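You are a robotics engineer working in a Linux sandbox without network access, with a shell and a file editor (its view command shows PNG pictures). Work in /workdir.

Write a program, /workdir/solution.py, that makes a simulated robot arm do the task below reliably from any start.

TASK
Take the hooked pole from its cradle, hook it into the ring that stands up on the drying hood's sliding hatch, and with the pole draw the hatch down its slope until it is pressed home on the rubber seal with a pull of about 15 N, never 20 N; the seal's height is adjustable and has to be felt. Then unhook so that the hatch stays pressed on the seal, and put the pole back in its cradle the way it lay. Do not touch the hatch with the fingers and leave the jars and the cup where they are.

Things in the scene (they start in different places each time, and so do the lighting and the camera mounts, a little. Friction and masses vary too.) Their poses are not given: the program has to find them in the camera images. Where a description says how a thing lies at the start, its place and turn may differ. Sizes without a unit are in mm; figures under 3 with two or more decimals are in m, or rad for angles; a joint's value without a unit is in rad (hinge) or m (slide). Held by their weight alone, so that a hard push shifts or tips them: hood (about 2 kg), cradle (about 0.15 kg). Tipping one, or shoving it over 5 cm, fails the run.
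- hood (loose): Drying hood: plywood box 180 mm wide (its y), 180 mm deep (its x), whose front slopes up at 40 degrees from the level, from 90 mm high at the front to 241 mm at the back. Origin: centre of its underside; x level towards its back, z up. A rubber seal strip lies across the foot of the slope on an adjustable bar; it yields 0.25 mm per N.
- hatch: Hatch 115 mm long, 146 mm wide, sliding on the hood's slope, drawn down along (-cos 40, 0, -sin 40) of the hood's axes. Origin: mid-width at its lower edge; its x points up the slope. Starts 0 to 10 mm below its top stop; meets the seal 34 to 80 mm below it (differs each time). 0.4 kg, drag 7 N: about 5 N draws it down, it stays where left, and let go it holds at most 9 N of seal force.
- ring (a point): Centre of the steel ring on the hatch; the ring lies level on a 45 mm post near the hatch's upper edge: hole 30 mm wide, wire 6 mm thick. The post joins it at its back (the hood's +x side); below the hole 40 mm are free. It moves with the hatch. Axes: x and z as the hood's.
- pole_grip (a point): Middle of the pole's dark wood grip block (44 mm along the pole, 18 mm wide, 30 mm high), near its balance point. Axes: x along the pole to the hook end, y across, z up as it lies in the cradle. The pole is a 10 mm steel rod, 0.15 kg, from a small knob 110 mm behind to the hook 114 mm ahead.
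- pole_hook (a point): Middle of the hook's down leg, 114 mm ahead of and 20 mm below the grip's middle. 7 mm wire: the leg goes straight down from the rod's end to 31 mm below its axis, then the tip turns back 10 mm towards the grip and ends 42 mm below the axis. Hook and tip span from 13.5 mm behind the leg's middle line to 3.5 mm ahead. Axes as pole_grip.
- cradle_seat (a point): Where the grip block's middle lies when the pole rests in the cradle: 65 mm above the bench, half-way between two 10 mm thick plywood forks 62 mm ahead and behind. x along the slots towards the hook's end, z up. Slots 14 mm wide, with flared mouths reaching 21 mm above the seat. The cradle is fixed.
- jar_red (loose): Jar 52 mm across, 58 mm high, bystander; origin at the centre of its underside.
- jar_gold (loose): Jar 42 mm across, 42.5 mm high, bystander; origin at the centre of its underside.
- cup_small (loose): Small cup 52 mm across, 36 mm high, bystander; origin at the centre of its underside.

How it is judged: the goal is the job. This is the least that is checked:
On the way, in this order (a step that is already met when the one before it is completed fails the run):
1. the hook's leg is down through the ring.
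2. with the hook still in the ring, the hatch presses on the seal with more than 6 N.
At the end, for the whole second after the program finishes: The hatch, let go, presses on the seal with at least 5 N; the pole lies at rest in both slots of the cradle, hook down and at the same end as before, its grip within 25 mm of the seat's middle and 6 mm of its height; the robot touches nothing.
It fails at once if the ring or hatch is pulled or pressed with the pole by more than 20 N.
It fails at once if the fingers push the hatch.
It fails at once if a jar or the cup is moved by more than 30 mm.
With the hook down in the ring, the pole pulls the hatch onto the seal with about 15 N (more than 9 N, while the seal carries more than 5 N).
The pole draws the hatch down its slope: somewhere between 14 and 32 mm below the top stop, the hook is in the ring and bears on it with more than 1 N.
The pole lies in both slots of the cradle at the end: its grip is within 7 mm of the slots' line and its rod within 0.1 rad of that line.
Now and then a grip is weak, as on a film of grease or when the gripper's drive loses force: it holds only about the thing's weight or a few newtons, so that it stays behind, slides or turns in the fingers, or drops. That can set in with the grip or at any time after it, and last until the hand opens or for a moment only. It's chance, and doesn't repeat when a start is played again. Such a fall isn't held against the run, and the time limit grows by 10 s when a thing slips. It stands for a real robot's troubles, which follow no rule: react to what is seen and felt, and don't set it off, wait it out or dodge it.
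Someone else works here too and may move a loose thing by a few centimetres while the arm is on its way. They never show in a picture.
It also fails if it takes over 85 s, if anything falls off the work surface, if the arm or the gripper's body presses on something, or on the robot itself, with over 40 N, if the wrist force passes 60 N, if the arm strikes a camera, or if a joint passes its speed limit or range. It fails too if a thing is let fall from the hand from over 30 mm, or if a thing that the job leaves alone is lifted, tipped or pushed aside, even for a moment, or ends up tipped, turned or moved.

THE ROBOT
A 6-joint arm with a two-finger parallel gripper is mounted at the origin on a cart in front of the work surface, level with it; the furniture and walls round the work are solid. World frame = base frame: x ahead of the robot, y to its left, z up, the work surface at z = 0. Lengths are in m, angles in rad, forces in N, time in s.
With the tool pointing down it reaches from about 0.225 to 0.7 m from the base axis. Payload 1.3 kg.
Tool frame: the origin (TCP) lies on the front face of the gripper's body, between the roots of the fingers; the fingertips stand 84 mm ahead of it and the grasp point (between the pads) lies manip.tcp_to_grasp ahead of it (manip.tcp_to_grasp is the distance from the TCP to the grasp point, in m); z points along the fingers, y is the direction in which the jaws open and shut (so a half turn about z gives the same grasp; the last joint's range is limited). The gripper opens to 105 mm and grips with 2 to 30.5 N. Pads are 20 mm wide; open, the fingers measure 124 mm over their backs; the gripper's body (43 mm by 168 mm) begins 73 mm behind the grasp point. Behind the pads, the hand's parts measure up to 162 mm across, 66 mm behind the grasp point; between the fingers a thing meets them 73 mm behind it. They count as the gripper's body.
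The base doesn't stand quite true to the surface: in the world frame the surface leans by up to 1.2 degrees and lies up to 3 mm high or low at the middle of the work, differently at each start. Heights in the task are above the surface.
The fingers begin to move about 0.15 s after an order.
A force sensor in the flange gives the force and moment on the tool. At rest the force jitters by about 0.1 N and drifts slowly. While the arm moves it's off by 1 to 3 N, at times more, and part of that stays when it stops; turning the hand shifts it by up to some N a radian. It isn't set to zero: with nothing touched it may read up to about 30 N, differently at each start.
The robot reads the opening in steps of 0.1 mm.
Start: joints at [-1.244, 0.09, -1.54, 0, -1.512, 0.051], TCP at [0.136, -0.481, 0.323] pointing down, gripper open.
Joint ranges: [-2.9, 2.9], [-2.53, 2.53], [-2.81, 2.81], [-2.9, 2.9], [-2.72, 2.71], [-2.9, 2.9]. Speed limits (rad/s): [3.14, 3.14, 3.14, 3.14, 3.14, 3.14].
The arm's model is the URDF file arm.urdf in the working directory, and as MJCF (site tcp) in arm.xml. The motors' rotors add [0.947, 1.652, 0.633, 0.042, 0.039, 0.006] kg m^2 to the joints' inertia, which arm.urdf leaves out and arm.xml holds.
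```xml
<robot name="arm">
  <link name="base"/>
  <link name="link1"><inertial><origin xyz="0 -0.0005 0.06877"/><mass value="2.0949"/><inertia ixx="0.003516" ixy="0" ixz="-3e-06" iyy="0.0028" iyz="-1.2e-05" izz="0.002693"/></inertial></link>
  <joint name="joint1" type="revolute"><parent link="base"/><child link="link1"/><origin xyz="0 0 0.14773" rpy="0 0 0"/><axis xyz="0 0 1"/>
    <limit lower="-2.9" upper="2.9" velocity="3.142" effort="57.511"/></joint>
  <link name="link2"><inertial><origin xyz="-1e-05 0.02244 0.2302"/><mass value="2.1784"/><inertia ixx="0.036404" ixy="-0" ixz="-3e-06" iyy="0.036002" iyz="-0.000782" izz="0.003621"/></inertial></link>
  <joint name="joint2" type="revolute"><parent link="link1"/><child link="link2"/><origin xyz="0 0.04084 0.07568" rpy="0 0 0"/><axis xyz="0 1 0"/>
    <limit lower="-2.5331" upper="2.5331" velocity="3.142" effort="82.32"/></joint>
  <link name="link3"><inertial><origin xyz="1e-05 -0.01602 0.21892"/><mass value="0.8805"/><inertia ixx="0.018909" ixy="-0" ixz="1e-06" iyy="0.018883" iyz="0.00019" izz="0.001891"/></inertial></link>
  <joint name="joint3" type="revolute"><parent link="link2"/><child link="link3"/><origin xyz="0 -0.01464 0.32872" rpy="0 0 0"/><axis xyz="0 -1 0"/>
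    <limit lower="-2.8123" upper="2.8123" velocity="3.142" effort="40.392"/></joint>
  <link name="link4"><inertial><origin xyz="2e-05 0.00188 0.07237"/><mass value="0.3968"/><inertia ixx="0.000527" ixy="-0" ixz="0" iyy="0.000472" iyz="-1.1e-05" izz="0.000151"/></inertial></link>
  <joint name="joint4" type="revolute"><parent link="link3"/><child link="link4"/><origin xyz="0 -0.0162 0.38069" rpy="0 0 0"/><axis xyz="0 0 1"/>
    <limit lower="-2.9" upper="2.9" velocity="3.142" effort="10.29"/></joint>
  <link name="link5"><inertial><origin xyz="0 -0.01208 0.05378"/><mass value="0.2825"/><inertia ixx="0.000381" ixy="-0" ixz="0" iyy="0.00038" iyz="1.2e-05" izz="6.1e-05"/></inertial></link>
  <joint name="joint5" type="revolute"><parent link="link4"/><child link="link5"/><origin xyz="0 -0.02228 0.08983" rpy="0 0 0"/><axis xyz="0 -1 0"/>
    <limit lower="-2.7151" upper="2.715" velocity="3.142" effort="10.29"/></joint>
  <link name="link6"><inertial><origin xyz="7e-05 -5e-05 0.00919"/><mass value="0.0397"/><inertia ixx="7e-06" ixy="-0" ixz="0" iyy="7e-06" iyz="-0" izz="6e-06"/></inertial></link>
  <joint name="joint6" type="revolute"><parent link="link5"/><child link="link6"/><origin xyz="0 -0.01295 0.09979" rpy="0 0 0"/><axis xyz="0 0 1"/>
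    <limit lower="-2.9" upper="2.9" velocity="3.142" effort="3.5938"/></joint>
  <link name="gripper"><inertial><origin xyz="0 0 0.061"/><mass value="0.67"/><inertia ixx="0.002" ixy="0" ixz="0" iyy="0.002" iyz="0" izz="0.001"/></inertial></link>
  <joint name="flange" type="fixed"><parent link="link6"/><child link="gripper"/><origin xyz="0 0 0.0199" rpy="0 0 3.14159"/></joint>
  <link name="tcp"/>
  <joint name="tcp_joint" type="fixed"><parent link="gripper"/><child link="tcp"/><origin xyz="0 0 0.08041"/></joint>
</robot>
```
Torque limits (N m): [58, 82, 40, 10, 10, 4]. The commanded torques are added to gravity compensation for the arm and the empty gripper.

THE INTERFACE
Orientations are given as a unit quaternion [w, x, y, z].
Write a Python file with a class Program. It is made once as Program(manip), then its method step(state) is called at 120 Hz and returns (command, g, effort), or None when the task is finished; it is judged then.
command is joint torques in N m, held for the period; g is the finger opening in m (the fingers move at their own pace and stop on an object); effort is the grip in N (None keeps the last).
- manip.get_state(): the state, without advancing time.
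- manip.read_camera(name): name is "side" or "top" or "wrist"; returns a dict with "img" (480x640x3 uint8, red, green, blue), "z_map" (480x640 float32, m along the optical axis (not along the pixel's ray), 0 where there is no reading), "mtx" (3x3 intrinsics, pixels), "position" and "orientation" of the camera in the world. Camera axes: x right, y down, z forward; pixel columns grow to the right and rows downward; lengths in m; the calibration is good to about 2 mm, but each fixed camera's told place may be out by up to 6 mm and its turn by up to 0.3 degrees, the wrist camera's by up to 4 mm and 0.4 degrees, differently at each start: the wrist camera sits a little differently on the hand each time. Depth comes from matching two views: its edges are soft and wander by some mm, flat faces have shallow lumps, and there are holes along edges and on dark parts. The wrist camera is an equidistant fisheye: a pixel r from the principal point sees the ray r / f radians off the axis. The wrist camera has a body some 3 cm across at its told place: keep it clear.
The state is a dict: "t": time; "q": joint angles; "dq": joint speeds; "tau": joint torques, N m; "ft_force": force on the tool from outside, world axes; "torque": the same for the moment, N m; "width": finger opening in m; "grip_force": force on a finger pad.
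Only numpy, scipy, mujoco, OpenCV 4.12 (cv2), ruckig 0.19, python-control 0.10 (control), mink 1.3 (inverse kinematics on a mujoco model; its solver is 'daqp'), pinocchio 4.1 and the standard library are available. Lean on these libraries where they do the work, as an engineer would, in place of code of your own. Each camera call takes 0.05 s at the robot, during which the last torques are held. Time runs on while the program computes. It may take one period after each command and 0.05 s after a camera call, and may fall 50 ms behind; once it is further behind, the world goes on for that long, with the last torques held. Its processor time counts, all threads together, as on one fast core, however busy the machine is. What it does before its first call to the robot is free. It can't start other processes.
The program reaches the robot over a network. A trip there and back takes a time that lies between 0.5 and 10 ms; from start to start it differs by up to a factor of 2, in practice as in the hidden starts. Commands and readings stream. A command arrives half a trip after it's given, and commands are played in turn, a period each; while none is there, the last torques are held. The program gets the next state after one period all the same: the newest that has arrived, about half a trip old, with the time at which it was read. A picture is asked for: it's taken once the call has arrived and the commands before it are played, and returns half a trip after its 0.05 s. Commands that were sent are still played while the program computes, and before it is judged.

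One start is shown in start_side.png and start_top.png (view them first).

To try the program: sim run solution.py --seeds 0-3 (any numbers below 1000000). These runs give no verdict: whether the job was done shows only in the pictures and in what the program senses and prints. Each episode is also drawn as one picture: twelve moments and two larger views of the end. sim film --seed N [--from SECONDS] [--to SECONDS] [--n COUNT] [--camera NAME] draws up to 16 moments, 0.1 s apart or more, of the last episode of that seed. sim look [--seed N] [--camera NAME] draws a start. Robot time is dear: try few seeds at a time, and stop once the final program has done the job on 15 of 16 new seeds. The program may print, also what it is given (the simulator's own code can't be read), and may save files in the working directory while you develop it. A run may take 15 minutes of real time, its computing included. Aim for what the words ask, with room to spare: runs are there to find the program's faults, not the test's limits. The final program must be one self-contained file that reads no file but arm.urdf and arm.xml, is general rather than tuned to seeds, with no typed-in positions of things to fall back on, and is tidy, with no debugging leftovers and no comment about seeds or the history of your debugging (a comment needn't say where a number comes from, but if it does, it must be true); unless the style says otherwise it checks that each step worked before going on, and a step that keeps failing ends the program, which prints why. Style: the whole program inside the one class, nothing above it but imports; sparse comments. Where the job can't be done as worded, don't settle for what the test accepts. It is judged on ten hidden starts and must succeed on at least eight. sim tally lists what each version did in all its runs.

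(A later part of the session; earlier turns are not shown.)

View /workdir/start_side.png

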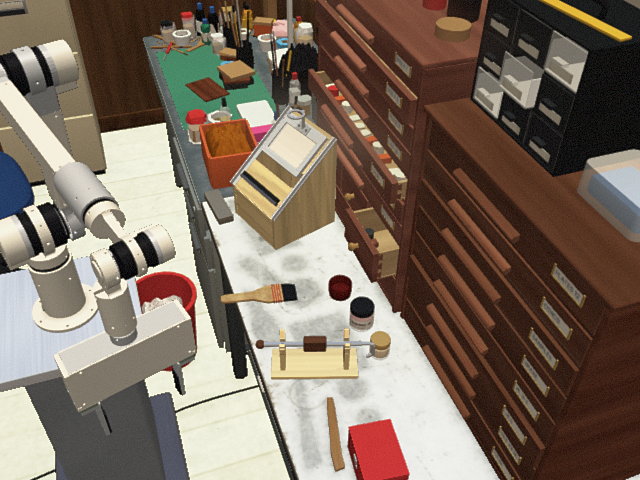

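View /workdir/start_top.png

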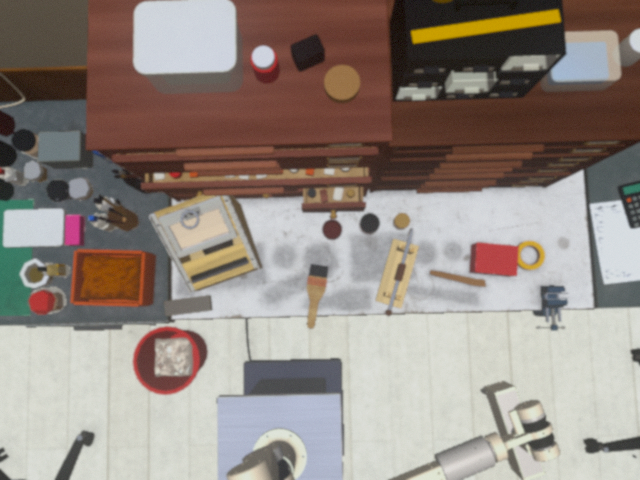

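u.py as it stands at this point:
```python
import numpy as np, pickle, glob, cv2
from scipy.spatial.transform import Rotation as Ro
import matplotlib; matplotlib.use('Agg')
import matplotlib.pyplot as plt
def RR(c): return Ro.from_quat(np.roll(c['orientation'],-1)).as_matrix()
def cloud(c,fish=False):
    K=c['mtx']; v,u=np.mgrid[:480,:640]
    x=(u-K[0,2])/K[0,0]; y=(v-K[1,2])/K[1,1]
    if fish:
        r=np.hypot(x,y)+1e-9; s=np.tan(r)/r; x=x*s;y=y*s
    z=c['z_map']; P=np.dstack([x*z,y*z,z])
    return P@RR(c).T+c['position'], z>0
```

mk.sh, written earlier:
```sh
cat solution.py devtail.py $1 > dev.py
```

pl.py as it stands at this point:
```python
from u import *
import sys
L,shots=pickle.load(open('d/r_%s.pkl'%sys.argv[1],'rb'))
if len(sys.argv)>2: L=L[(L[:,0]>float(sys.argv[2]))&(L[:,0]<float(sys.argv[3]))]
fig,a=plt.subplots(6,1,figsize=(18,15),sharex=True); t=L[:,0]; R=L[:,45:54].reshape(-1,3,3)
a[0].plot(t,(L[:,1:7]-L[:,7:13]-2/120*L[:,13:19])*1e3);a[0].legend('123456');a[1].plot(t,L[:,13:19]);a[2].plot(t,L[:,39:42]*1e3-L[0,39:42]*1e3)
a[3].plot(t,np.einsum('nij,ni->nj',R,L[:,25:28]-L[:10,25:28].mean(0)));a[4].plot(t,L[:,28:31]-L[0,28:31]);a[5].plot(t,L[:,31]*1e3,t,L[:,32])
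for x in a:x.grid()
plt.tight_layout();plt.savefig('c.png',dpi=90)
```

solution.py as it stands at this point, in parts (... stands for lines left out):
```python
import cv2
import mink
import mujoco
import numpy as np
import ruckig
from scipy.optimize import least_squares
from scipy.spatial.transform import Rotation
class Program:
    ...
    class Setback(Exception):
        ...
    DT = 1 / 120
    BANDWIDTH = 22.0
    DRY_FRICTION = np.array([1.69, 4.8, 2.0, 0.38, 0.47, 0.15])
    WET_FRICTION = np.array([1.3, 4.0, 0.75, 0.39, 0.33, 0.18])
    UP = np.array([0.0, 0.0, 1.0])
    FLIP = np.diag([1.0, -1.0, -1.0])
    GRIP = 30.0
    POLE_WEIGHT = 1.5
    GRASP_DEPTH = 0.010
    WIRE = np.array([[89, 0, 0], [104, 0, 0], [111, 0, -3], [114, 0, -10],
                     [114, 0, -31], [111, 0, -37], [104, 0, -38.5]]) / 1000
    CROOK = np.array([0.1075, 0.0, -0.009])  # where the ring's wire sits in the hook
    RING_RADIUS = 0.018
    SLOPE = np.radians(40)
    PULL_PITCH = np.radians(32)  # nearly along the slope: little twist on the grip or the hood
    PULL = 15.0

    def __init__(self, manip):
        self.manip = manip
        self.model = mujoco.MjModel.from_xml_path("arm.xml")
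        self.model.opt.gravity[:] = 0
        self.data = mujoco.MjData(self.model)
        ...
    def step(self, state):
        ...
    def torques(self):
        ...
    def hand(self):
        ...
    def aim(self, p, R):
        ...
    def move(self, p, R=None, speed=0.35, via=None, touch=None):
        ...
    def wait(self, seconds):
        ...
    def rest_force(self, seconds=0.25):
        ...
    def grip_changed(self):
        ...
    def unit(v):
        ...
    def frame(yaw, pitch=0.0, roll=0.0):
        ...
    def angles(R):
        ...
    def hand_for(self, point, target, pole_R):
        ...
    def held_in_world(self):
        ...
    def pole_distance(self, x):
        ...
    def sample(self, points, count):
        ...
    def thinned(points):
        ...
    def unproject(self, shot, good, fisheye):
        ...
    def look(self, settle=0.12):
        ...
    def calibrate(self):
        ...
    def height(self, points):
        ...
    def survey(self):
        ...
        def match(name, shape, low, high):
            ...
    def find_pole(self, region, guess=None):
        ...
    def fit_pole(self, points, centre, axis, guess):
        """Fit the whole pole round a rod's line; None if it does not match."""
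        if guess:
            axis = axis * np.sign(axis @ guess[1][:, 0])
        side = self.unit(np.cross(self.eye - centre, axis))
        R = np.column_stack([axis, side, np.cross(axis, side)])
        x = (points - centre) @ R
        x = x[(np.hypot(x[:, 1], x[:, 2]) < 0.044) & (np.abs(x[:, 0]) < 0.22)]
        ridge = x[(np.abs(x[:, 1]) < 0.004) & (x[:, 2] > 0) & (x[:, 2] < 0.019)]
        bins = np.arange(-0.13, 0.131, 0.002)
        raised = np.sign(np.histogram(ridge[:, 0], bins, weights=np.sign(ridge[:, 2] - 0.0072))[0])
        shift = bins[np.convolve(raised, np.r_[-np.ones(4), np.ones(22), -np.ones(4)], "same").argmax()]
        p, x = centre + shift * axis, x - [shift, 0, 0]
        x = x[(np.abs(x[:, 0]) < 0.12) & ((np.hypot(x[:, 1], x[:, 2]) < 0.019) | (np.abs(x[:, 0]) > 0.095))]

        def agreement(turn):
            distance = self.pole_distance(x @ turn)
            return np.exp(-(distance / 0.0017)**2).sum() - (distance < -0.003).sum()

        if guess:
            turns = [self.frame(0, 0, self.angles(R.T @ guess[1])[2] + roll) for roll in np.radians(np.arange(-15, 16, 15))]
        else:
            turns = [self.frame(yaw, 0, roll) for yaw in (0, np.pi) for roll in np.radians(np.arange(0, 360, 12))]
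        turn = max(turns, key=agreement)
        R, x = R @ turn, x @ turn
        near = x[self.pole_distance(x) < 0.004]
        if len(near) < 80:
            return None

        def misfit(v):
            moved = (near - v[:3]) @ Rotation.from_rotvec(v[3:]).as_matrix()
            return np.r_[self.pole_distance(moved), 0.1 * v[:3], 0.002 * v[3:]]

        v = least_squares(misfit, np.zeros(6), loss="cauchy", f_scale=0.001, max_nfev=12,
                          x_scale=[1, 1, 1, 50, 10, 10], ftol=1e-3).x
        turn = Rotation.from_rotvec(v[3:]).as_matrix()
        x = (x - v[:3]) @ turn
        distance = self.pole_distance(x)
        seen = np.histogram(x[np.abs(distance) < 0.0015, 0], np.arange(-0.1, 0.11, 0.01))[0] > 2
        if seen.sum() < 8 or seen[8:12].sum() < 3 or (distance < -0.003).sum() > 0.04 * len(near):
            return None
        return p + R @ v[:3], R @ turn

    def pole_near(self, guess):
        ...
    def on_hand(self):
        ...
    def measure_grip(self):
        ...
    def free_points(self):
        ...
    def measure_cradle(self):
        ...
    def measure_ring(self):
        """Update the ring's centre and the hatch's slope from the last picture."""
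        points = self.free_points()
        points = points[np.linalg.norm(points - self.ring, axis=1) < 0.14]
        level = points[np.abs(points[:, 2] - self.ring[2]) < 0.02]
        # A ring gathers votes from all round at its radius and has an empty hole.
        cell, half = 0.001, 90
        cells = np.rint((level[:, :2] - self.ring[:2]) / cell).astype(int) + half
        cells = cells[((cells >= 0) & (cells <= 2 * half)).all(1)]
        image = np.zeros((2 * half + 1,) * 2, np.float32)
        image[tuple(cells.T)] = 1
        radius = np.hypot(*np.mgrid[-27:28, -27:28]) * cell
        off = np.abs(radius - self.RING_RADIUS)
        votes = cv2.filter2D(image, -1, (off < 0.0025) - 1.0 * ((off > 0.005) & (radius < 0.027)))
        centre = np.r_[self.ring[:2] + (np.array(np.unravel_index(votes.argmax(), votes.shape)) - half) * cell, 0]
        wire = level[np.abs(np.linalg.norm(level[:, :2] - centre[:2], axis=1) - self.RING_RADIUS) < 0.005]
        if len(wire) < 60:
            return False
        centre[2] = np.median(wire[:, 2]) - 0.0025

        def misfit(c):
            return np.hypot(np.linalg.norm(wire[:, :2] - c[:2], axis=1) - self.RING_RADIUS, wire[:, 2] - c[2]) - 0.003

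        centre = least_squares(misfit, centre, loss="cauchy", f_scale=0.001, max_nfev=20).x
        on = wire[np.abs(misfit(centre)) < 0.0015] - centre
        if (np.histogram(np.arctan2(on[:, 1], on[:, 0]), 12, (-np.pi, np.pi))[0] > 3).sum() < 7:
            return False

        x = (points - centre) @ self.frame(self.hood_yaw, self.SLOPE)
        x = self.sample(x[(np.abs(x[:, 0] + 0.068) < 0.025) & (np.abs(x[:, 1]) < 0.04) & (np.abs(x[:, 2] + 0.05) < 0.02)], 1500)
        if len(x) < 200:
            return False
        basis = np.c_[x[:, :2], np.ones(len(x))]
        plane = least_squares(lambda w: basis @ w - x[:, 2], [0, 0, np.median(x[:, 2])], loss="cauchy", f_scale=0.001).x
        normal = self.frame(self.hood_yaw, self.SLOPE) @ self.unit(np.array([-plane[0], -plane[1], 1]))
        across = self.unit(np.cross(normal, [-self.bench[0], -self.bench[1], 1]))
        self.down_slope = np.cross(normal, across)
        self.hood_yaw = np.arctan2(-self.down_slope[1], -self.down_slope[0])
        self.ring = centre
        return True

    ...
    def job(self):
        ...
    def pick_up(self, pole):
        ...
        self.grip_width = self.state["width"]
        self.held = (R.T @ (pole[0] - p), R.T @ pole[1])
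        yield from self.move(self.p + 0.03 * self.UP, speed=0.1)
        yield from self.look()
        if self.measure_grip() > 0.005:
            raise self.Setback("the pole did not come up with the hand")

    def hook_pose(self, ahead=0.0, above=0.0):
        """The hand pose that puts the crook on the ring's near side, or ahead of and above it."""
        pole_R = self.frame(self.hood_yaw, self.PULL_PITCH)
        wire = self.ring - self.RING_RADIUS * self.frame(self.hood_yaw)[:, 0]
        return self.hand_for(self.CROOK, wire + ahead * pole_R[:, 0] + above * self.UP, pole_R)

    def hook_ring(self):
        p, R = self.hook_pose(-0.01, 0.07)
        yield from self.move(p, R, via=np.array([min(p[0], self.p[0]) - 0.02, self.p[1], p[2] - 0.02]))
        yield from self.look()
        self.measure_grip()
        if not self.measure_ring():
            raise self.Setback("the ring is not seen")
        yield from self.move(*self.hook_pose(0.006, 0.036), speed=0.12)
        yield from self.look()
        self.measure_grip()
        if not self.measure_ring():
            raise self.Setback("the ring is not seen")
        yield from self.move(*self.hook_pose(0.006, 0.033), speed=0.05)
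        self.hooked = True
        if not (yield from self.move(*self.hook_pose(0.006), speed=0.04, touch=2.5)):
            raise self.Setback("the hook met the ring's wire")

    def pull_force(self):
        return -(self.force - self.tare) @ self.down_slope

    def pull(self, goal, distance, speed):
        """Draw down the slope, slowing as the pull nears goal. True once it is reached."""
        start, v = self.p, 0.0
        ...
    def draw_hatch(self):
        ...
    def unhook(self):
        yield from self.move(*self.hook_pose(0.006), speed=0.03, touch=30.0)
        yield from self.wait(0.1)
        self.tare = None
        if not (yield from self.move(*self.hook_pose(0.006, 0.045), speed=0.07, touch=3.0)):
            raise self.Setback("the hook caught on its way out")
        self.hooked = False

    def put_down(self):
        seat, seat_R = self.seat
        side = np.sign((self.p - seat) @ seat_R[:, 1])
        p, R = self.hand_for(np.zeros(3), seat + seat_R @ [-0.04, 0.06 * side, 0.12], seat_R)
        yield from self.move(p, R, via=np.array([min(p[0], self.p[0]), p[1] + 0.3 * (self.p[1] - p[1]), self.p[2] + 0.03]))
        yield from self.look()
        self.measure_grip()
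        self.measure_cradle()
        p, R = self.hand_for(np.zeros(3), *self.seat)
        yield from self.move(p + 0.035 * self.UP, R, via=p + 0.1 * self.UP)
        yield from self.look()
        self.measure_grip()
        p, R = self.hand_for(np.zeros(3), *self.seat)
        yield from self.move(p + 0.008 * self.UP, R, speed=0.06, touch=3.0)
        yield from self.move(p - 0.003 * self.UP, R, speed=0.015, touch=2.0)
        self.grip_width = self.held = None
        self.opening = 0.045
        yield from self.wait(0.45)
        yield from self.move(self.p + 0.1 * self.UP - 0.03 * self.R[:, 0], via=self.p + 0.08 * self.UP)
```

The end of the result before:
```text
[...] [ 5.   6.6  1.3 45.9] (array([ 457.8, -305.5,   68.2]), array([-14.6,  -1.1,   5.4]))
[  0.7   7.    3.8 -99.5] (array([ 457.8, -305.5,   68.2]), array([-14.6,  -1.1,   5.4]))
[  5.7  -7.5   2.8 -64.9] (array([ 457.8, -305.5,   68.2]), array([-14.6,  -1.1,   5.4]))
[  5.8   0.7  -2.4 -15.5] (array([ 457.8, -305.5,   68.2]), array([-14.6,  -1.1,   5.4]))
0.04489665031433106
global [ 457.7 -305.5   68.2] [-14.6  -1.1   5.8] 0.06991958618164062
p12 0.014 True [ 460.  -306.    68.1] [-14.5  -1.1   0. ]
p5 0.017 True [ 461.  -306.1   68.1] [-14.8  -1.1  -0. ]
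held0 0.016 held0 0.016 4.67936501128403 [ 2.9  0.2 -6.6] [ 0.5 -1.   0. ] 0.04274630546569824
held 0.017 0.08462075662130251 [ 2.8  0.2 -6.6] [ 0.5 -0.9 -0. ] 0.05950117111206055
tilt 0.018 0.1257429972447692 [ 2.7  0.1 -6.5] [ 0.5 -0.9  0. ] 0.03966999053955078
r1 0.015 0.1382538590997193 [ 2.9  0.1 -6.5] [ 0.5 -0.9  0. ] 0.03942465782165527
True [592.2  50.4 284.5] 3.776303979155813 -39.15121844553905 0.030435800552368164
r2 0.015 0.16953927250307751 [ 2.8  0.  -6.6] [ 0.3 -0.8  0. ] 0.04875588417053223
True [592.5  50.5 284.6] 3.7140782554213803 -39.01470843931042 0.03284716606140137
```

```bash
cd /workdir; sed -i 's/x_scale=\[1, 1, 1, 50, 10, 10\], ftol=1e-3/x_scale=[0.002, 0.002, 0.002, 0.2, 0.02, 0.02], ftol=2e-4/' solution.py; OMP_NUM_THREADS=1 python3 t2.py | grep -E 'p12|global|held'; sh mk.sh; sim run dev.py --seeds 0-1
```

```text
p12 0.018 [ 0. -0. -0. -0.] (array([ 455.5, -332.9,   67.7]), array([-8.6, -0.2,  6.8]))
global [ 455.5 -332.9   67.7] [-8.6 -0.2  7.1] 0.07085537910461426
p12 0.015 True [ 456.4 -332.9   67.7] [-8.7 -0.2 -0. ]
held0 0.017 held0 0.020 1.427538281974389 [-5.1  0.1 -2.1] [-0.1 -0.  -0. ] 0.053350210189819336
held 0.016 0.24930594593469474 [-4.9  0.3 -2. ] [-0. -0.  0.] 0.04769778251647949
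p12 0.014 [ 0. -0. -0. -0.] (array([ 457.8, -305.5,   68.2]), array([-14.6,  -1.1,   5.5]))
global [ 457.8 -305.5   68.2] [-14.6  -1.1   5.7] 0.07535505294799805
p12 0.015 True [ 460.  -306.    68.1] [-14.5  -1.1   0. ]
held0 0.017 held0 0.016 4.675758587546379 [ 2.9  0.2 -6.6] [ 0.5 -1.   0. ] 0.04436898231506348
held 0.016 0.08328592660484282 [ 2.8  0.2 -6.6] [ 0.5 -0.9  0. ] 0.06132817268371582
seed 0: ran (19.39 s, 0.24 s of it while the program computed)
  peaks (forces smoothed over 0.04 s; joint_speed as a share of its limit): {'wrist_N': 10.7, 'joint_speed': 0.38}
  printed:
    tag 53820
    0.0 cam [-1.3  0.4 -1.5]
    1.7 cradle True [ 456.3 -333.1   67.5] [1.1 0.  0. ] [ 0.1 -0.   0. ]
    4.5 grip [ 0.   0.2 -6.7] [0.  0.4 0. ] shift 3.1 cpu 0.04
    7.0 ring True [581.4 121.  288.1] [-16.2  -3.9   3.8] yaw 9.2 slope 40.1
    7.7 ring True [581.5 120.4 287.9] [ 0.1 -0.7 -0.2] yaw 9.2 slope 40.2
    False -10.807001886714797 11.052449540798941 [10.34304949 -0.13675461 -3.89349024] 0.07444099054554967
    16.8 grip [ 0.9  0.3 -7. ] [0.1 4.1 0. ] shift 3.1 cpu 0.07
    Giving up: the hook caught on its way out.
seed 1: ran (18.54 s, 0.13 s of it while the program computed)
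  peaks (forces smoothed over 0.04 s; joint_speed as a share of its limit): {'wrist_N': 10.31, 'joint_speed': 0.35}
  printed:
    tag 14719
    0.0 cam [-1.1 -3.5 -0.3]
    1.8 cradle True [ 460.1 -305.8   68. ] [2.8 0.4 0. ] [-0. -0.  0.]
    6.8 ring True [592.1  50.4 284.2] [ -0.6 -11.6   6.1] yaw 3.9 slope 38.7
    7.5 ring True [592.6  50.4 284.3] [0.5 0.  0.1] yaw 4.0 slope 38.8
    False -9.082521697117 9.553646840116821 [ 8.65608321  0.34073971 -4.02843492] 0.06511352935570519
    16.0 grip [ 0.9  0.2 -9.9] [-0.1  4.3  0. ] shift 3.4 cpu 0.07
    Giving up: the hook caught on its way out.
seed 0 drawn, picture: /workdir/pics/film_12_0.png
seed 1 drawn, picture: /workdir/pics/film_12_1.png
2 run
```

```bash
cd /workdir; python3 pl.py 53820
```

View /workdir/c.png

```bash
cd /workdir; sim film --seed 0 --from 8 --to 18 --n 12
```

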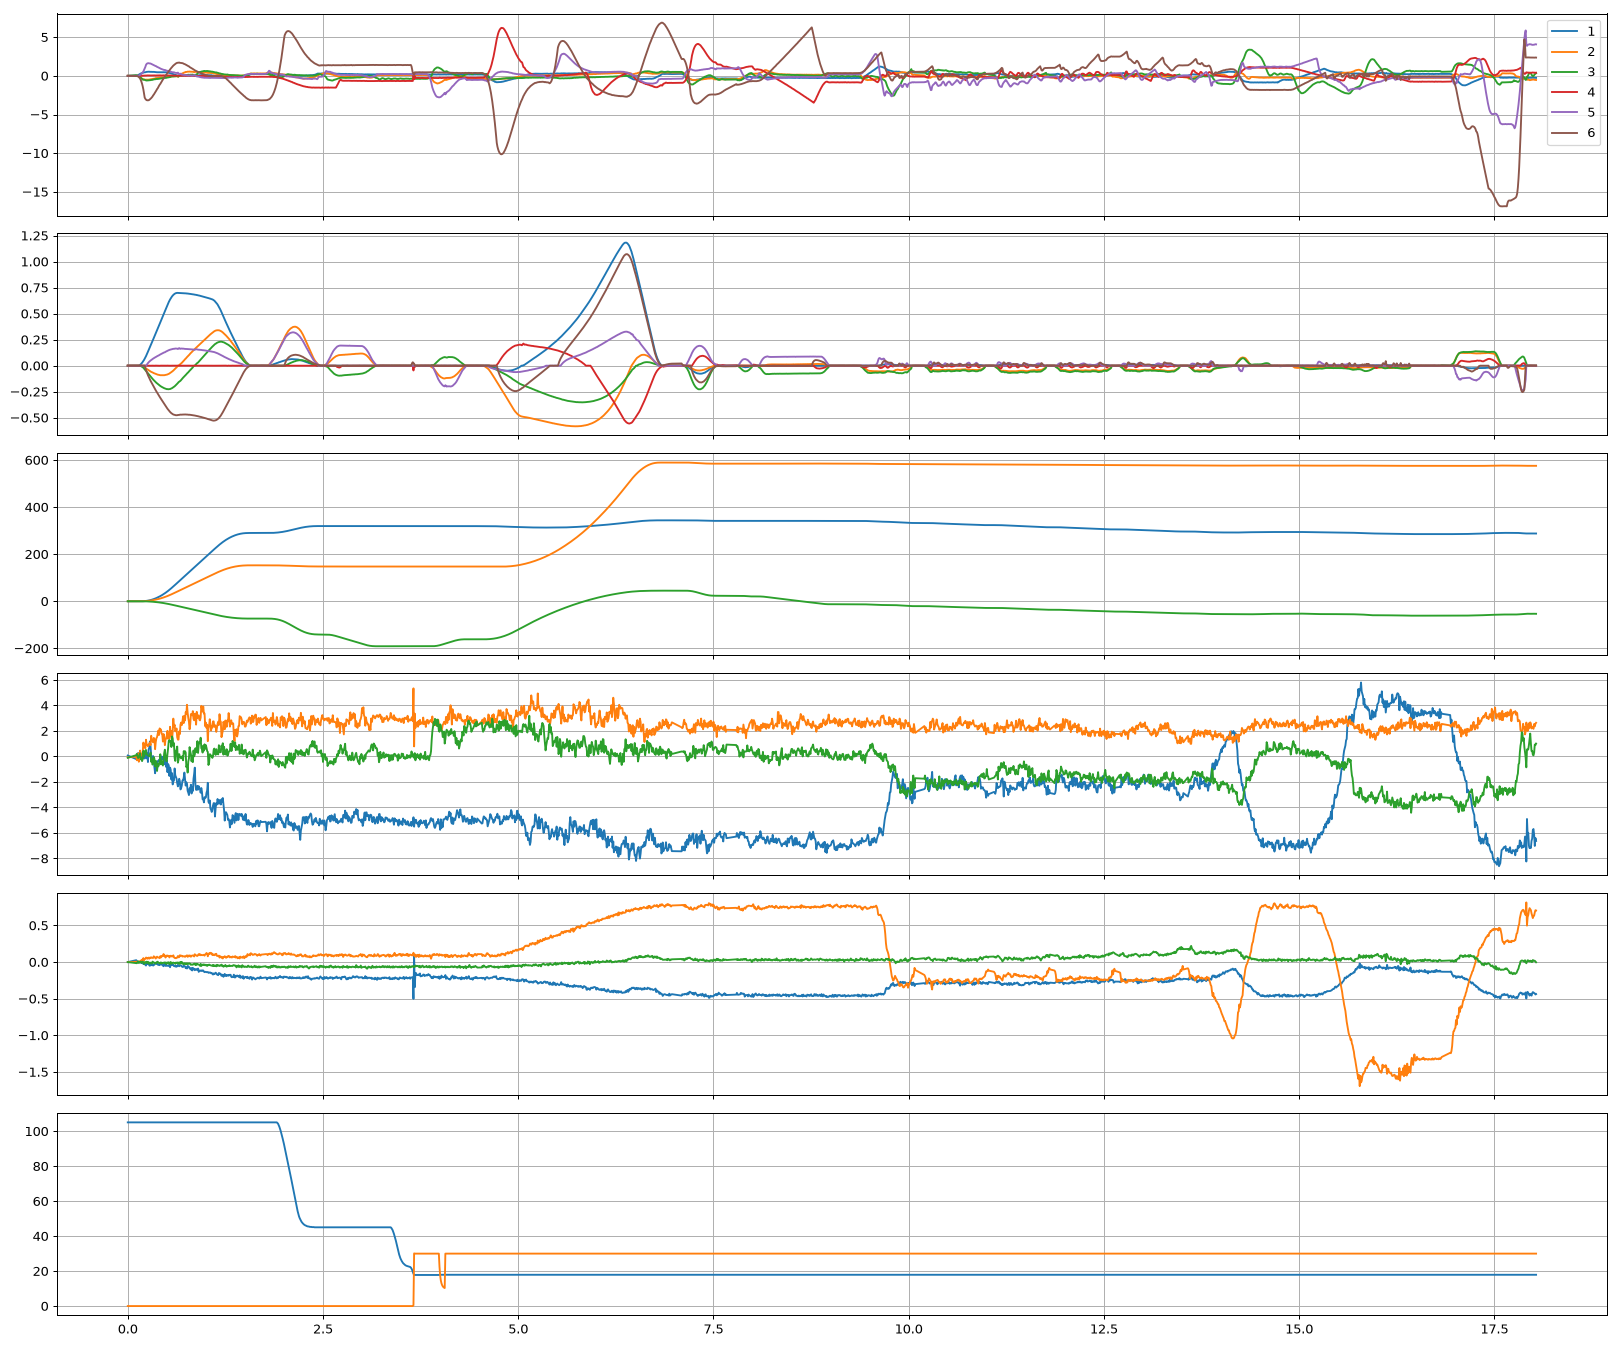

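```text
picture: /workdir/pics/part_0_0.png
```

```bash
cd /workdir; cat > t3.py <<'E'
from u import *
import sys
fig,a=plt.subplots(2,2,figsize=(22,18))
for j,tag in enumerate(sys.argv[1:]):
    L,shots=pickle.load(open('d/r_%s.pkl'%tag,'rb'))
    print([(n,round(st['t'],1)) for n,c,st,*_ in shots])
    ring=shots[5][4]
    for i in (5,-3,-2,-1):
        c=shots[i][1];P,ok=cloud(c,True);z=c['z_map'];k=np.ones((3,3),np.uint8)
        W=P[(cv2.dilate(z,k)-cv2.erode(np.where(z>0,z,9).astype(np.float32),k)<.005)&(z>0)]
        k=(W[:,0]>.40)&(W[:,0]<.66)&(W[:,2]>-.02)&(W[:,2]<.295)
        d=W[:,1]-ring[1]-(W[:,0]-ring[0])*(.16,.07)[j]
        q=k&(abs(d-.03)<.012); a[0,j].plot(W[q,0],W[q,2],'.',ms=1,label='%.1f'%shots[i][2]['t'])
        q=k&(abs(d)<.12)&(W[:,2]>.05); a[1,j].plot(W[q,0],W[q,1],'.',ms=.3)
    a[0,j].legend(markerscale=10)
for x in a.flat:x.set_aspect(1);x.grid()
plt.tight_layout();plt.savefig('b.png',dpi=90)
E
python3 t3.py 53820 14719
```

View /workdir/b.png

View /workdir/pics/part_0_0.png

```text
[('wrist', 0.0), ('top', 0.0), ('wrist', 1.7), ('wrist', 4.5), ('wrist', 7.0), ('wrist', 7.7), ('wrist', 10.1), ('wrist', 11.0), ('wrist', 11.8), ('wrist', 12.6), ('wrist', 13.5), ('wrist', 16.8), ('wrist', 18.0)]
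[('wrist', 0.0), ('top', 0.0), ('wrist', 1.8), ('wrist', 4.5), ('wrist', 6.8), ('wrist', 7.5), ('wrist', 9.9), ('wrist', 10.8), ('wrist', 11.6), ('wrist', 12.5), ('wrist', 16.0), ('wrist', 17.2)]
```

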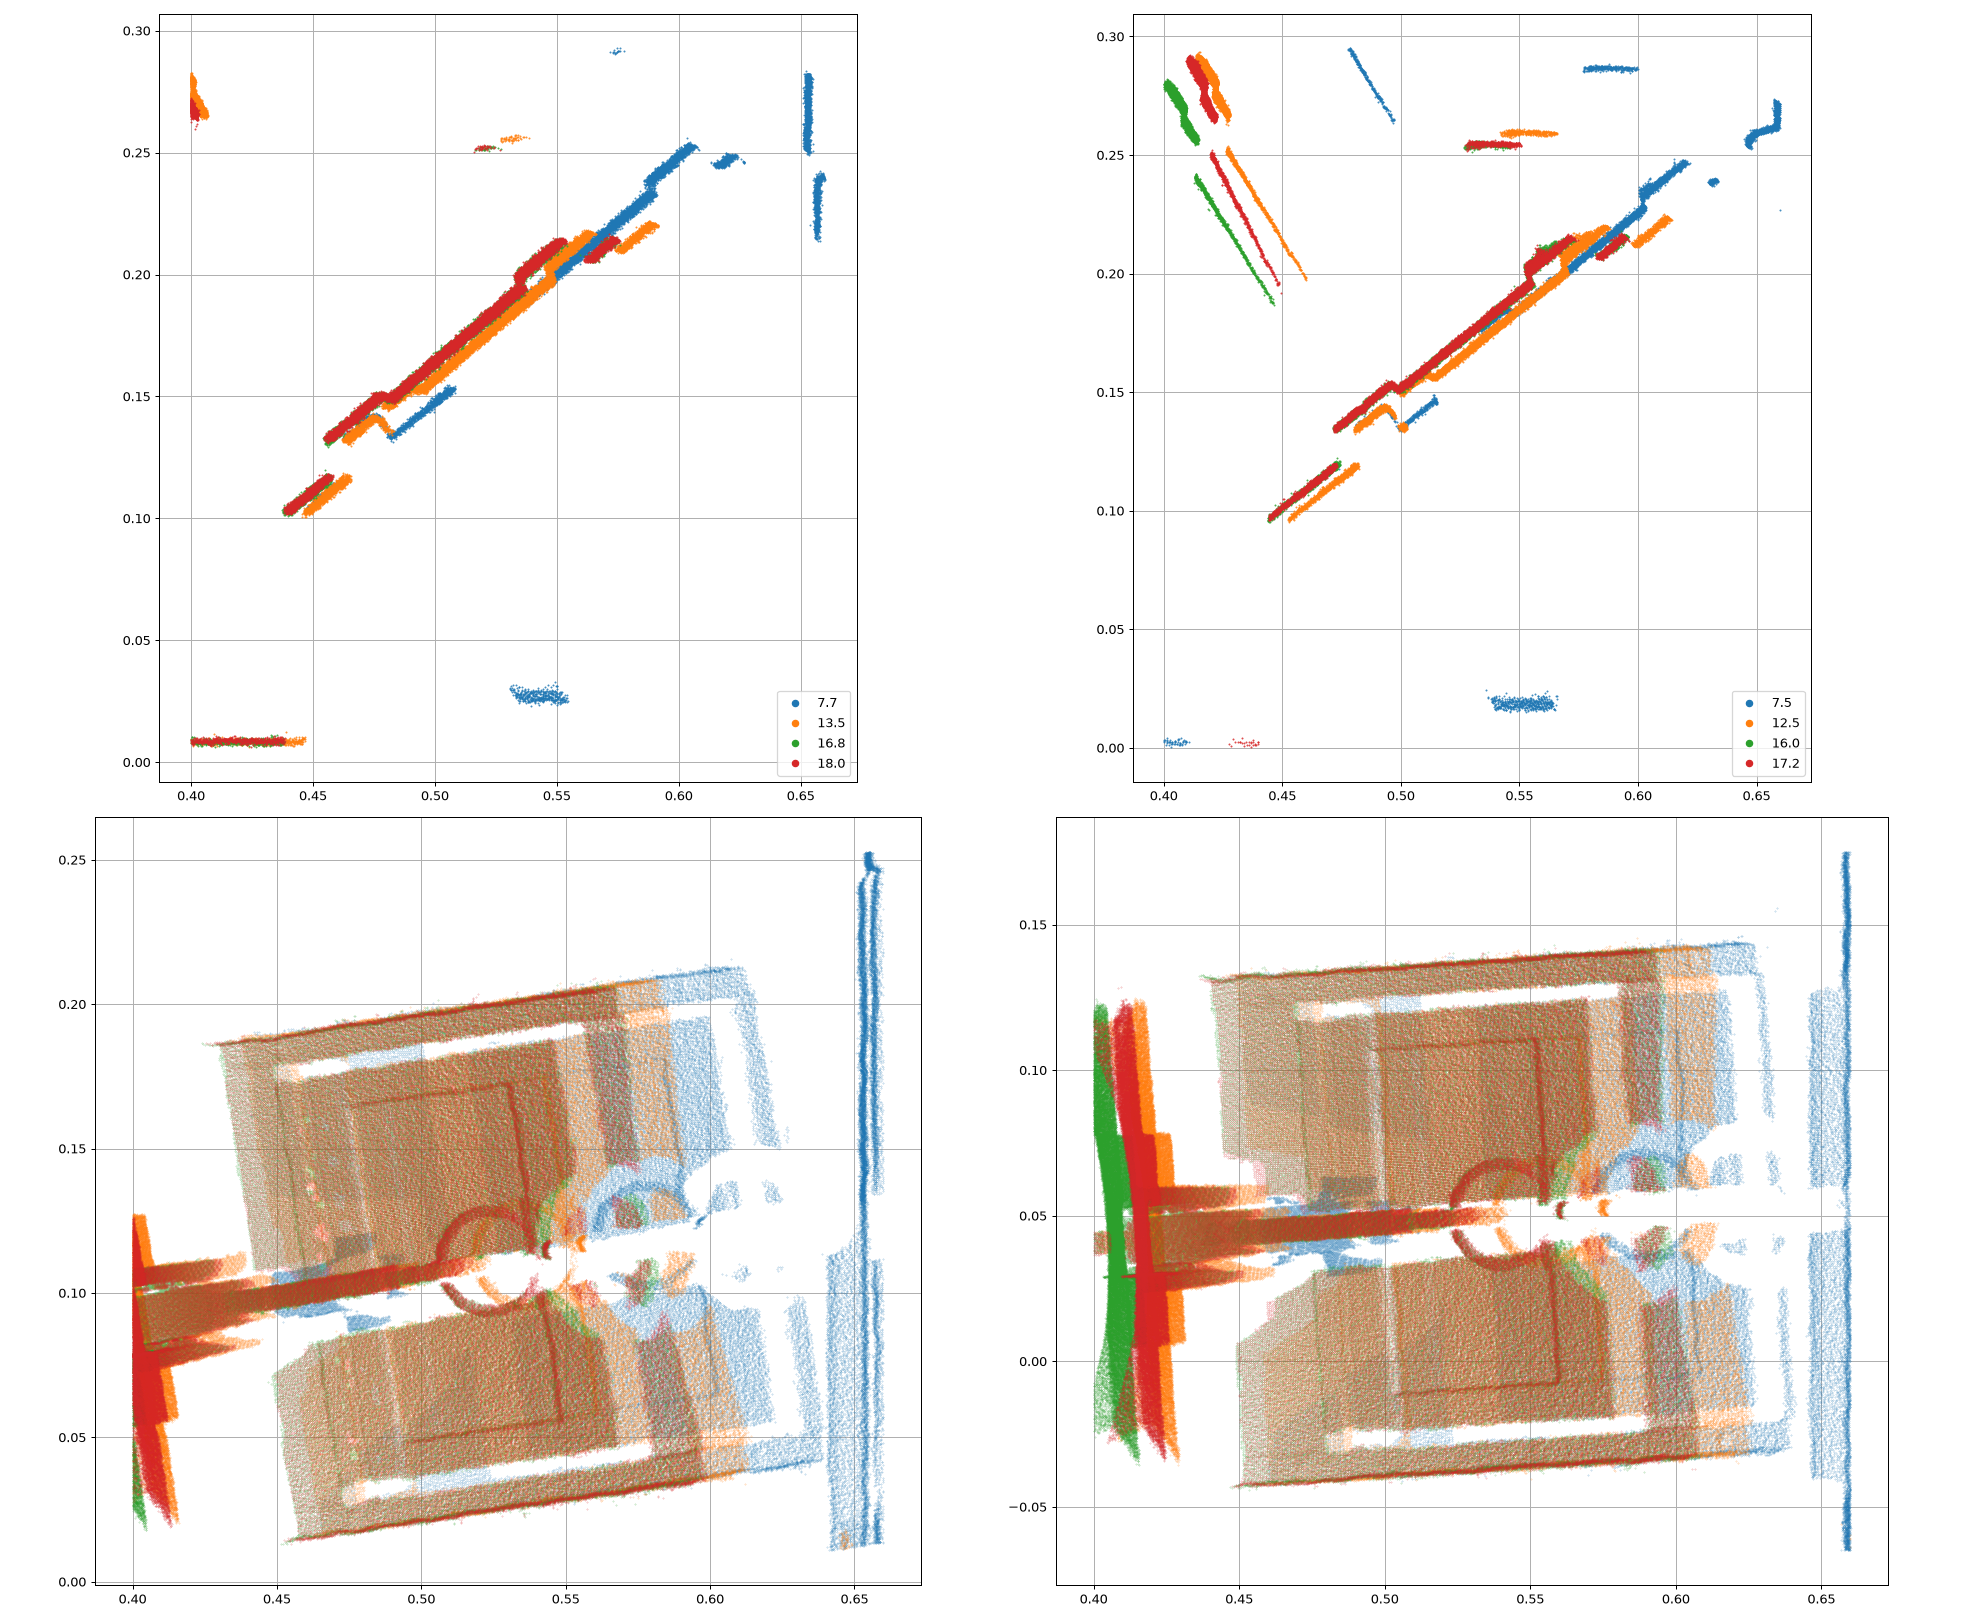

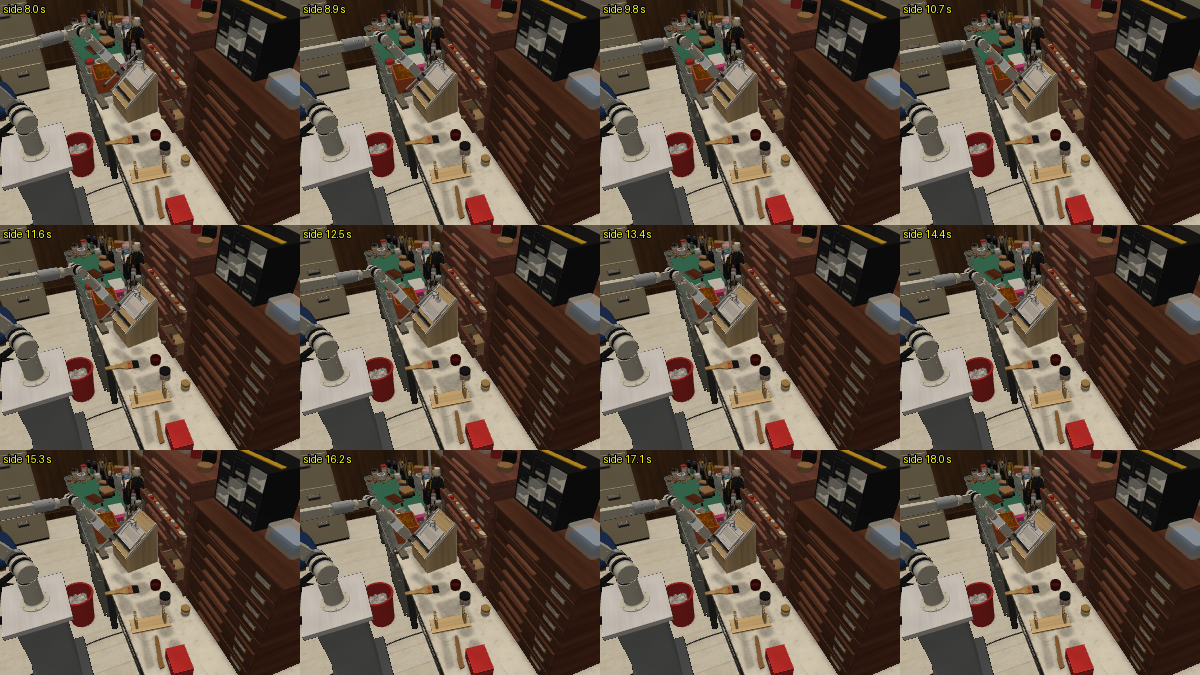

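```bash
cd /workdir; python3 - <<'E'
s=open('solution.py').read()
a=s.index('    def hook_pose('); b=s.index('    def hook_ring(')
s=s[:a]+'''    def hook_pose(self, ahead=0.0, above=0.0, pitch=HOOK_PITCH):
        """The hand pose that puts the crook on the ring's near side, or ahead of and above it."""
        pole_R = self.frame(self.hood_yaw, pitch)
        wire = self.ring - self.RING_RADIUS * self.frame(self.hood_yaw)[:, 0]
        return self.hand_for(self.CROOK, wire + ahead * pole_R[:, 0] + above * self.UP, pole_R)

'''+s[b:]
s=s.replace("    PULL_PITCH = np.radians(32)  # nearly along the slope: little twist on the grip or the hood\n","    HOOK_PITCH = np.radians(30)\n")
a=s.index('    def pull_force('); b=s.index('    def put_down(')
s=s[:a]+'''    def pull(self, goal, lean, distance, speed):
        """Draw down the slope, leaning on the ring, until the force is goal or distance is covered."""
        pole_up = (self.R @ self.held[1])[:, 2]
        travel, sink, v = 0.0, 0.0, 0.0
        start = self.p
        while True:
            if self.grip_changed():
                raise self.Setback("the pole slipped from the fingers")
            force = self.force - self.tare
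            gap = goal - np.linalg.norm(force)
            if gap < 0 or travel > distance:
                return gap < 0
            v = min(v + 0.2 * self.DT, speed, 0.0012 + 0.0012 * gap + 0.0008 * gap**2,
                    0.002 + np.sqrt(0.3 * (distance - travel)))
            travel += v * self.DT
            sink = np.clip(sink + 0.002 * (lean - force @ pole_up) * self.DT, -0.004, 0.004)
            self.aim(start + travel * self.down_slope - sink * pole_up, self.R)
            yield

    def crook(self):
        p, R = self.held_in_world()
        return p + R @ self.CROOK

    def follow_ring(self):
        self.ring = self.crook() + self.RING_RADIUS * self.frame(self.hood_yaw)[:, 0]

    def draw_hatch(self):
        self.tare = yield from self.rest_force()
        start = self.p
        while not (yield from self.pull(7.5, 1.5, 0.012, 0.022)):
            yield from self.look(0.05)
            if self.measure_grip() > 0.002:
                raise self.Setback("the pole slid in the fingers")
            if np.linalg.norm(self.p - start) > 0.1:
                raise self.Setback("the seal was not felt")
        yield from self.look(0.05)
        self.measure_grip()
        self.follow_ring()
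        self.measure_ring()
        for pitch in np.radians([42, 50]):
            yield from self.move(*self.hook_pose(0.003, 0.0005), speed=0.03, touch=30.0)
            yield from self.wait(0.1)
            self.tare = None
            yield from self.move(*self.hook_pose(0.003, 0.0005, pitch), speed=0.1, touch=30.0)
            self.tare = yield from self.rest_force()
            pressed = yield from self.pull(self.PULL, 3.0, 0.011, 0.006)
            force = (yield from self.rest_force(0.3)) - self.tare
            print(self.state['t'], pressed, force @ self.down_slope, np.linalg.norm(force), force @ self.frame(self.hood_yaw), self.R.T @ force)
            yield from self.look(0)
            self.measure_grip()
            self.follow_ring()
            yield from self.move(*self.hook_pose(0.003, 0.0005, pitch), speed=0.03, touch=30.0)
            print((yield from self.rest_force()) - self.tare)
            self.tare = None
            yield from self.move(*self.hook_pose(0.003, 0.0005), speed=0.1, touch=30.0)
            yield from self.look()
            self.measure_ring()

    def unhook(self):
        yield from self.move(*self.hook_pose(0.006), speed=0.03, touch=30.0)
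        yield from self.wait(0.1)
        self.tare = None
        if not (yield from self.move(*self.hook_pose(0.006, 0.045), speed=0.07, touch=3.0)):
            raise self.Setback("the hook caught on its way out")
        self.hooked = False

'''+s[b:]
s=s.replace("> 3).sum() < 7:","> 3).sum() < 5:")
open('solution.py','w').write(s)
E
cat > pf.py <<'E'
from u import *
import sys
n=len(sys.argv)-1
fig,a=plt.subplots(n,2,figsize=(20,4.2*n),squeeze=False,width_ratios=[3,1])
for ax,tag in zip(a,sys.argv[1:]):
    L,shots=pickle.load(open('d/r_%s.pkl'%tag,'rb')); L=L[(L[:,0]>8)&(L[:,40]>-.05)]
    R=L[:,45:54].reshape(-1,3,3); F=L[:,25:28]; pit=np.degrees(np.arcsin(R[:,2,0]))
    F=F-F[:30].mean(0); F=np.array([np.convolve(F[:,i],np.ones(5)/5,'same') for i in range(3)]).T
    h=L[:,39:42]+.1075*R[:,:,0]
    ax[0].plot(L[:,0],F[:,0],L[:,0],F[:,1],L[:,0],F[:,2],L[:,0],np.linalg.norm(F,axis=1),L[:,0],pit/5,L[:,0],L[:,32]/10);ax[0].grid();ax[0].set_title(tag)
    ax[1].scatter(h[:,0]*1e3,h[:,2]*1e3,c=np.linalg.norm(F,axis=1),s=4,cmap='jet');ax[1].set_aspect(1);k=h[:,2].argmin();ax[1].set_xlim(h[k,0]*1e3-5,h[k,0]*1e3+20);ax[1].set_ylim(h[k,2]*1e3-2,h[k,2]*1e3+18);ax[1].grid()
plt.tight_layout();plt.savefig('c.png',dpi=90)
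E
sh mk.sh; sim run dev.py --seeds 1-4
```

```text
seed 1: ran (34.64 s, 0.33 s of it while the program computed)
  peaks (forces smoothed over 0.04 s; joint_speed as a share of its limit): {'wrist_N': 15.96, 'joint_speed': 0.34}
  printed:
    tag 14719
    0.0 cam [-1.1 -3.5 -0.3]
    1.8 cradle True [ 460.1 -305.8   68. ] [2.8 0.4 0. ] [-0. -0.  0.]
    6.8 ring True [592.3  50.4 284.3] [ -0.4 -11.5   6.2] yaw 3.8 slope 39.2
    7.5 ring True [592.6  50.4 284.4] [0.3 0.  0.1] yaw 3.8 slope 38.8
    15.7 ring True [553.7  47.8 252.6] [-0.3 -0.1 -0.4] yaw 3.8 slope 38.9
    19.25 True -12.809755485223096 13.415333183659003 [ 7.47420913 -0.34025261 11.13515112] [12.97233605  0.34334521 -3.4017313 ]
    19.2 grip [ 0.6  0.3 -9.9] [0.1 2.6 0. ] shift 1.8 cpu 0.04
    [ 0.18188276 -0.14314138 -0.36585701]
    21.0 ring True [550.7  47.6 251.7] [ 1.2 -0.  -0.3] yaw 3.8 slope 38.9
    24.3 True -15.993141422321356 17.06068486816012 [8.71822002e+00 5.92488730e-03 1.46649096e+01] [16.69628945 -0.02315337 -3.50718558]
    24.3 grip [ 0.9  0.3 -9.9] [-0.   3.9  0. ] shift 1.2 cpu 0.06
    [1.07518943 0.05773722 2.14008242]
    26.3 ring True [551.   47.7 251.9] [1.9 0.1 0.6] yaw 3.8 slope 38.9
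    27.7 ring True [550.8  47.7 251.8] [-0.1  0.  -0.1] yaw 3.8 slope 39.1
    29.4 cradle True [ 460.5 -305.1   68. ] [0.2 0.7 0. ] [-0.1 -0.   0. ]
    (array([ 0.4603141 , -0.30464509,  0.06811207]), array([[ 0.96700119,  0.25015338,  0.04829063],
           [-0.25415908,  0.96032611,  0.11479075],
           [-0.01765946, -0.12327629,  0.99221525]])) (array([ 0.46051965, -0.30514085,  0.06802724]), array([[ 9.66983925e-01,  2.54282908e-01,  1.68014984e-02],
           [-2.54245082e-01,  9.67129878e-01, -4.38598960e-03],
           [-1.73645133e-02, -3.05168862e-05,  9.99849225e-01]]))
seed 2: ran (33.64 s, 0.25 s of it while the program computed)
  peaks (forces smoothed over 0.04 s; joint_speed as a share of its limit): {'wrist_N': 17.56, 'joint_speed': 0.37}
  printed:
    tag 4038
    0.0 cam [-2.6 -0.2  1.1]
    1.8 cradle True [ 462.6 -329.3   63. ] [4.5 0.1 0. ] [ 0.1 -0.   0. ]
    7.0 ring True [576.   72.6 286.1] [-9.7 -8.1 -2.8] yaw 1.4 slope 40.2
    7.7 ring True [575.9  72.5 286.1] [-0.  -0.1 -0. ] yaw 1.4 slope 40.2
    15.0 ring True [541.4  71.8 256.7] [-0.8  0.2  0.1] yaw 1.5 slope 40.3
    18.25 True -14.323148132983901 14.98667108781914 [ 8.07504106 -0.27117519 12.62222192] [14.40697023  0.28788742 -4.11784408]
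    18.2 grip [ -0.1   0.2 -10. ] [-0.2  1.7  0. ] shift 1.0 cpu 0.04
    [0.10480856 0.43478856 0.35071338]
    19.8 ring True [540.1  71.7 255.8] [ 1.  -0.1  0.4] yaw 1.6 slope 40.1
    23.2 True -17.612677525152208 18.924922760038207 [ 9.01117831  0.42763627 16.6363606 ] [18.41394085 -0.37566714 -4.35182238]
    23.2 grip [  0.2   0.2 -10.1] [-0.  3.  0.] shift 1.1 cpu 0.04
    [0.42533499 0.13276516 2.9091518 ]
    25.2 ring True [540.5  71.7 255.8] [ 2.  -0.5  1.4] yaw 1.4 slope 40.4
    26.6 ring True [540.3  71.6 255.8] [-0.2 -0.2 -0. ] yaw 1.4 slope 40.3
    28.4 cradle True [ 463.  -328.7   63. ] [ 0.1  0.7 -0. ] [-0.2 -0.   0. ]
    (array([ 0.46296452, -0.32886188,  0.06305914]), array([[ 0.93505599,  0.3543777 , -0.00931376],
           [-0.35449762,  0.9346291 , -0.02828231],
           [-0.00131771,  0.02974724,  0.99955658]])) (array([ 0.46297714, -0.32870505,  0.06302506]), array([[ 9.35521526e-01,  3.53267087e-01,  1.35643661e-03],
           [-3.53266722e-01,  9.35522509e-01, -5.07753672e-04],
           [-1.44834964e-03, -4.16942389e-06,  9.99998951e-01]]))
seed 3: ran (37.07 s, 0.29 s of it while the program computed)
  peaks (forces smoothed over 0.04 s; joint_speed as a share of its limit): {'wrist_N': 16.61, 'joint_speed': 0.4}; upsets: ['hood was moved 25 mm at 6.5 s']
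  printed:
    tag 48414
    0.0 cam [ 0.7 -0.5 -1.3]
    1.9 cradle True [ 474.8 -239.5   62.7] [-0.1 -0.3 -0. ] [-0.2 -0.   0. ]
    7.1 ring True [557.9 179.9 282.1] [-15.2  18.3   2.6] yaw 5.7 slope 41.1
    7.8 ring True [558.3 179.9 282. ] [ 0.3  0.1 -0.1] yaw 5.9 slope 41.0
    18.3 ring True [505.4 175.5 235.4] [-0.7  0.9  0.3] yaw 5.9 slope 41.0
    21.6167 True -14.390236600170946 14.852878464852278 [ 8.44493601  0.07384419 12.21824871] [14.41292112 -0.11561524 -3.58641   ]
    21.6 grip [ 0.7  0.2 -9.8] [-0.   1.9  0. ] shift 1.1 cpu 0.04
    [0.17529227 0.24141644 0.57752735]
    23.2 ring True [504.3 175.3 234.3] [1.4 0.1 0.3] yaw 5.9 slope 40.9
    26.6 True -16.793989381510016 17.844143400016964 [ 8.756425    0.3849867  15.54317407] [17.41809652 -0.36993452 -3.85830479]
    26.6 grip [ 1.1  0.2 -9.8] [0.1 3.5 0. ] shift 1.4 cpu 0.04
    [ 0.31288685 -0.13813328  1.35974108]
    28.6 ring True [504.2 175.3 234.4] [ 2.  -0.3  1.1] yaw 6.0 slope 40.9
    30.0 ring True [503.5 175.2 234.5] [-0.7 -0.1  0.1] yaw 6.0 slope 41.1
    31.8 cradle True [ 475.  -238.3   62.7] [0.  1.2 0. ] [ 0.5 -0.   0. ]
    (array([ 0.47505281, -0.23777307,  0.06274559]), array([[ 0.99244884,  0.12107281, -0.01966418],
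           [-0.12155153,  0.9922624 , -0.02530913],
           [ 0.01644778,  0.02750823,  0.99948625]])) (array([ 0.47500874, -0.23831326,  0.06270765]), array([[ 9.92852184e-01,  1.18230971e-01, -1.63088682e-02],
           [-1.18213865e-01,  9.92986119e-01,  2.01232780e-03],
           [ 1.64323992e-02, -7.00097080e-05,  9.99864977e-01]]))
seed 4: ran (32.95 s, 0.28 s of it while the program computed)
  peaks (forces smoothed over 0.04 s; joint_speed as a share of its limit): {'wrist_N': 16.44, 'joint_speed': 0.36}
  printed:
    tag 121463
    0.0 cam [ 1.2 -0.8  3.4]
    1.7 cradle True [ 459.4 -327.9   71.1] [ 0.9  0.2 -0. ] [ 0. -0. -0.]
    6.9 ring True [579.8 126.5 284.5] [ -7.8 -11.1   7.6] yaw 14.3 slope 39.4
    7.6 ring True [579.7 126.3 284.5] [-0.  -0.3  0. ] yaw 14.3 slope 39.0
    14.2 ring True [544.  117.4 254. ] [-0.3  0.2 -0.3] yaw 14.6 slope 39.1
    17.5333 True -14.554517579113933 15.08513666420319 [ 8.8075875   0.25134987 12.24436907] [14.70345584 -0.31058099 -3.35756965]
    17.5 grip [ 0.3  0.3 -9.9] [0.2 2.1 0. ] shift 1.3 cpu 0.06
    [1.05633577 0.00412962 1.55464193]
    19.2 ring True [542.7 117.1 253.1] [ 1.   0.2 -0.1] yaw 14.4 slope 39.1
    22.4833 True -16.6794519068241 17.872036288227694 [ 8.90634063  0.51551398 15.48615585] [17.46174973 -0.58701394 -3.7619665 ]
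    22.5 grip [  0.4   0.1 -10. ] [ 0.   3.4 -0. ] shift 1.2 cpu 0.06
    [0.83270128 0.32922069 3.08389582]
    24.4 ring True [542.9 117.1 253.2] [1.6 0.7 0.7] yaw 14.5 slope 38.8
    25.9 ring True [542.5 116.9 253.2] [-0.4 -0.3  0. ] yaw 14.3 slope 39.1
    27.7 cradle True [ 459.9 -327.2   71.1] [ 0.5  0.8 -0. ] [-0.2 -0.   0. ]
    (array([ 0.46009181, -0.32662944,  0.07122341]), array([[ 0.99532889,  0.09580215,  0.01193125],
           [-0.0957239 ,  0.99538355, -0.00696632],
           [-0.01254356,  0.00579167,  0.99990455]])) (array([ 0.45992489, -0.3271962 ,  0.07114132]), array([[ 9.95504658e-01,  9.38131761e-02,  1.30216344e-02],
           [-9.38054977e-02,  9.95589819e-01, -1.20054542e-03],
           [-1.30768337e-02, -2.63523404e-05,  9.99914494e-01]]))
seed 1 drawn, picture: /workdir/pics/film_16_1.png
seed 2 drawn, picture: /workdir/pics/film_16_2.png
seed 3 drawn, picture: /workdir/pics/film_16_3.png
seed 4 drawn, picture: /workdir/pics/film_16_4.png
4 run
```

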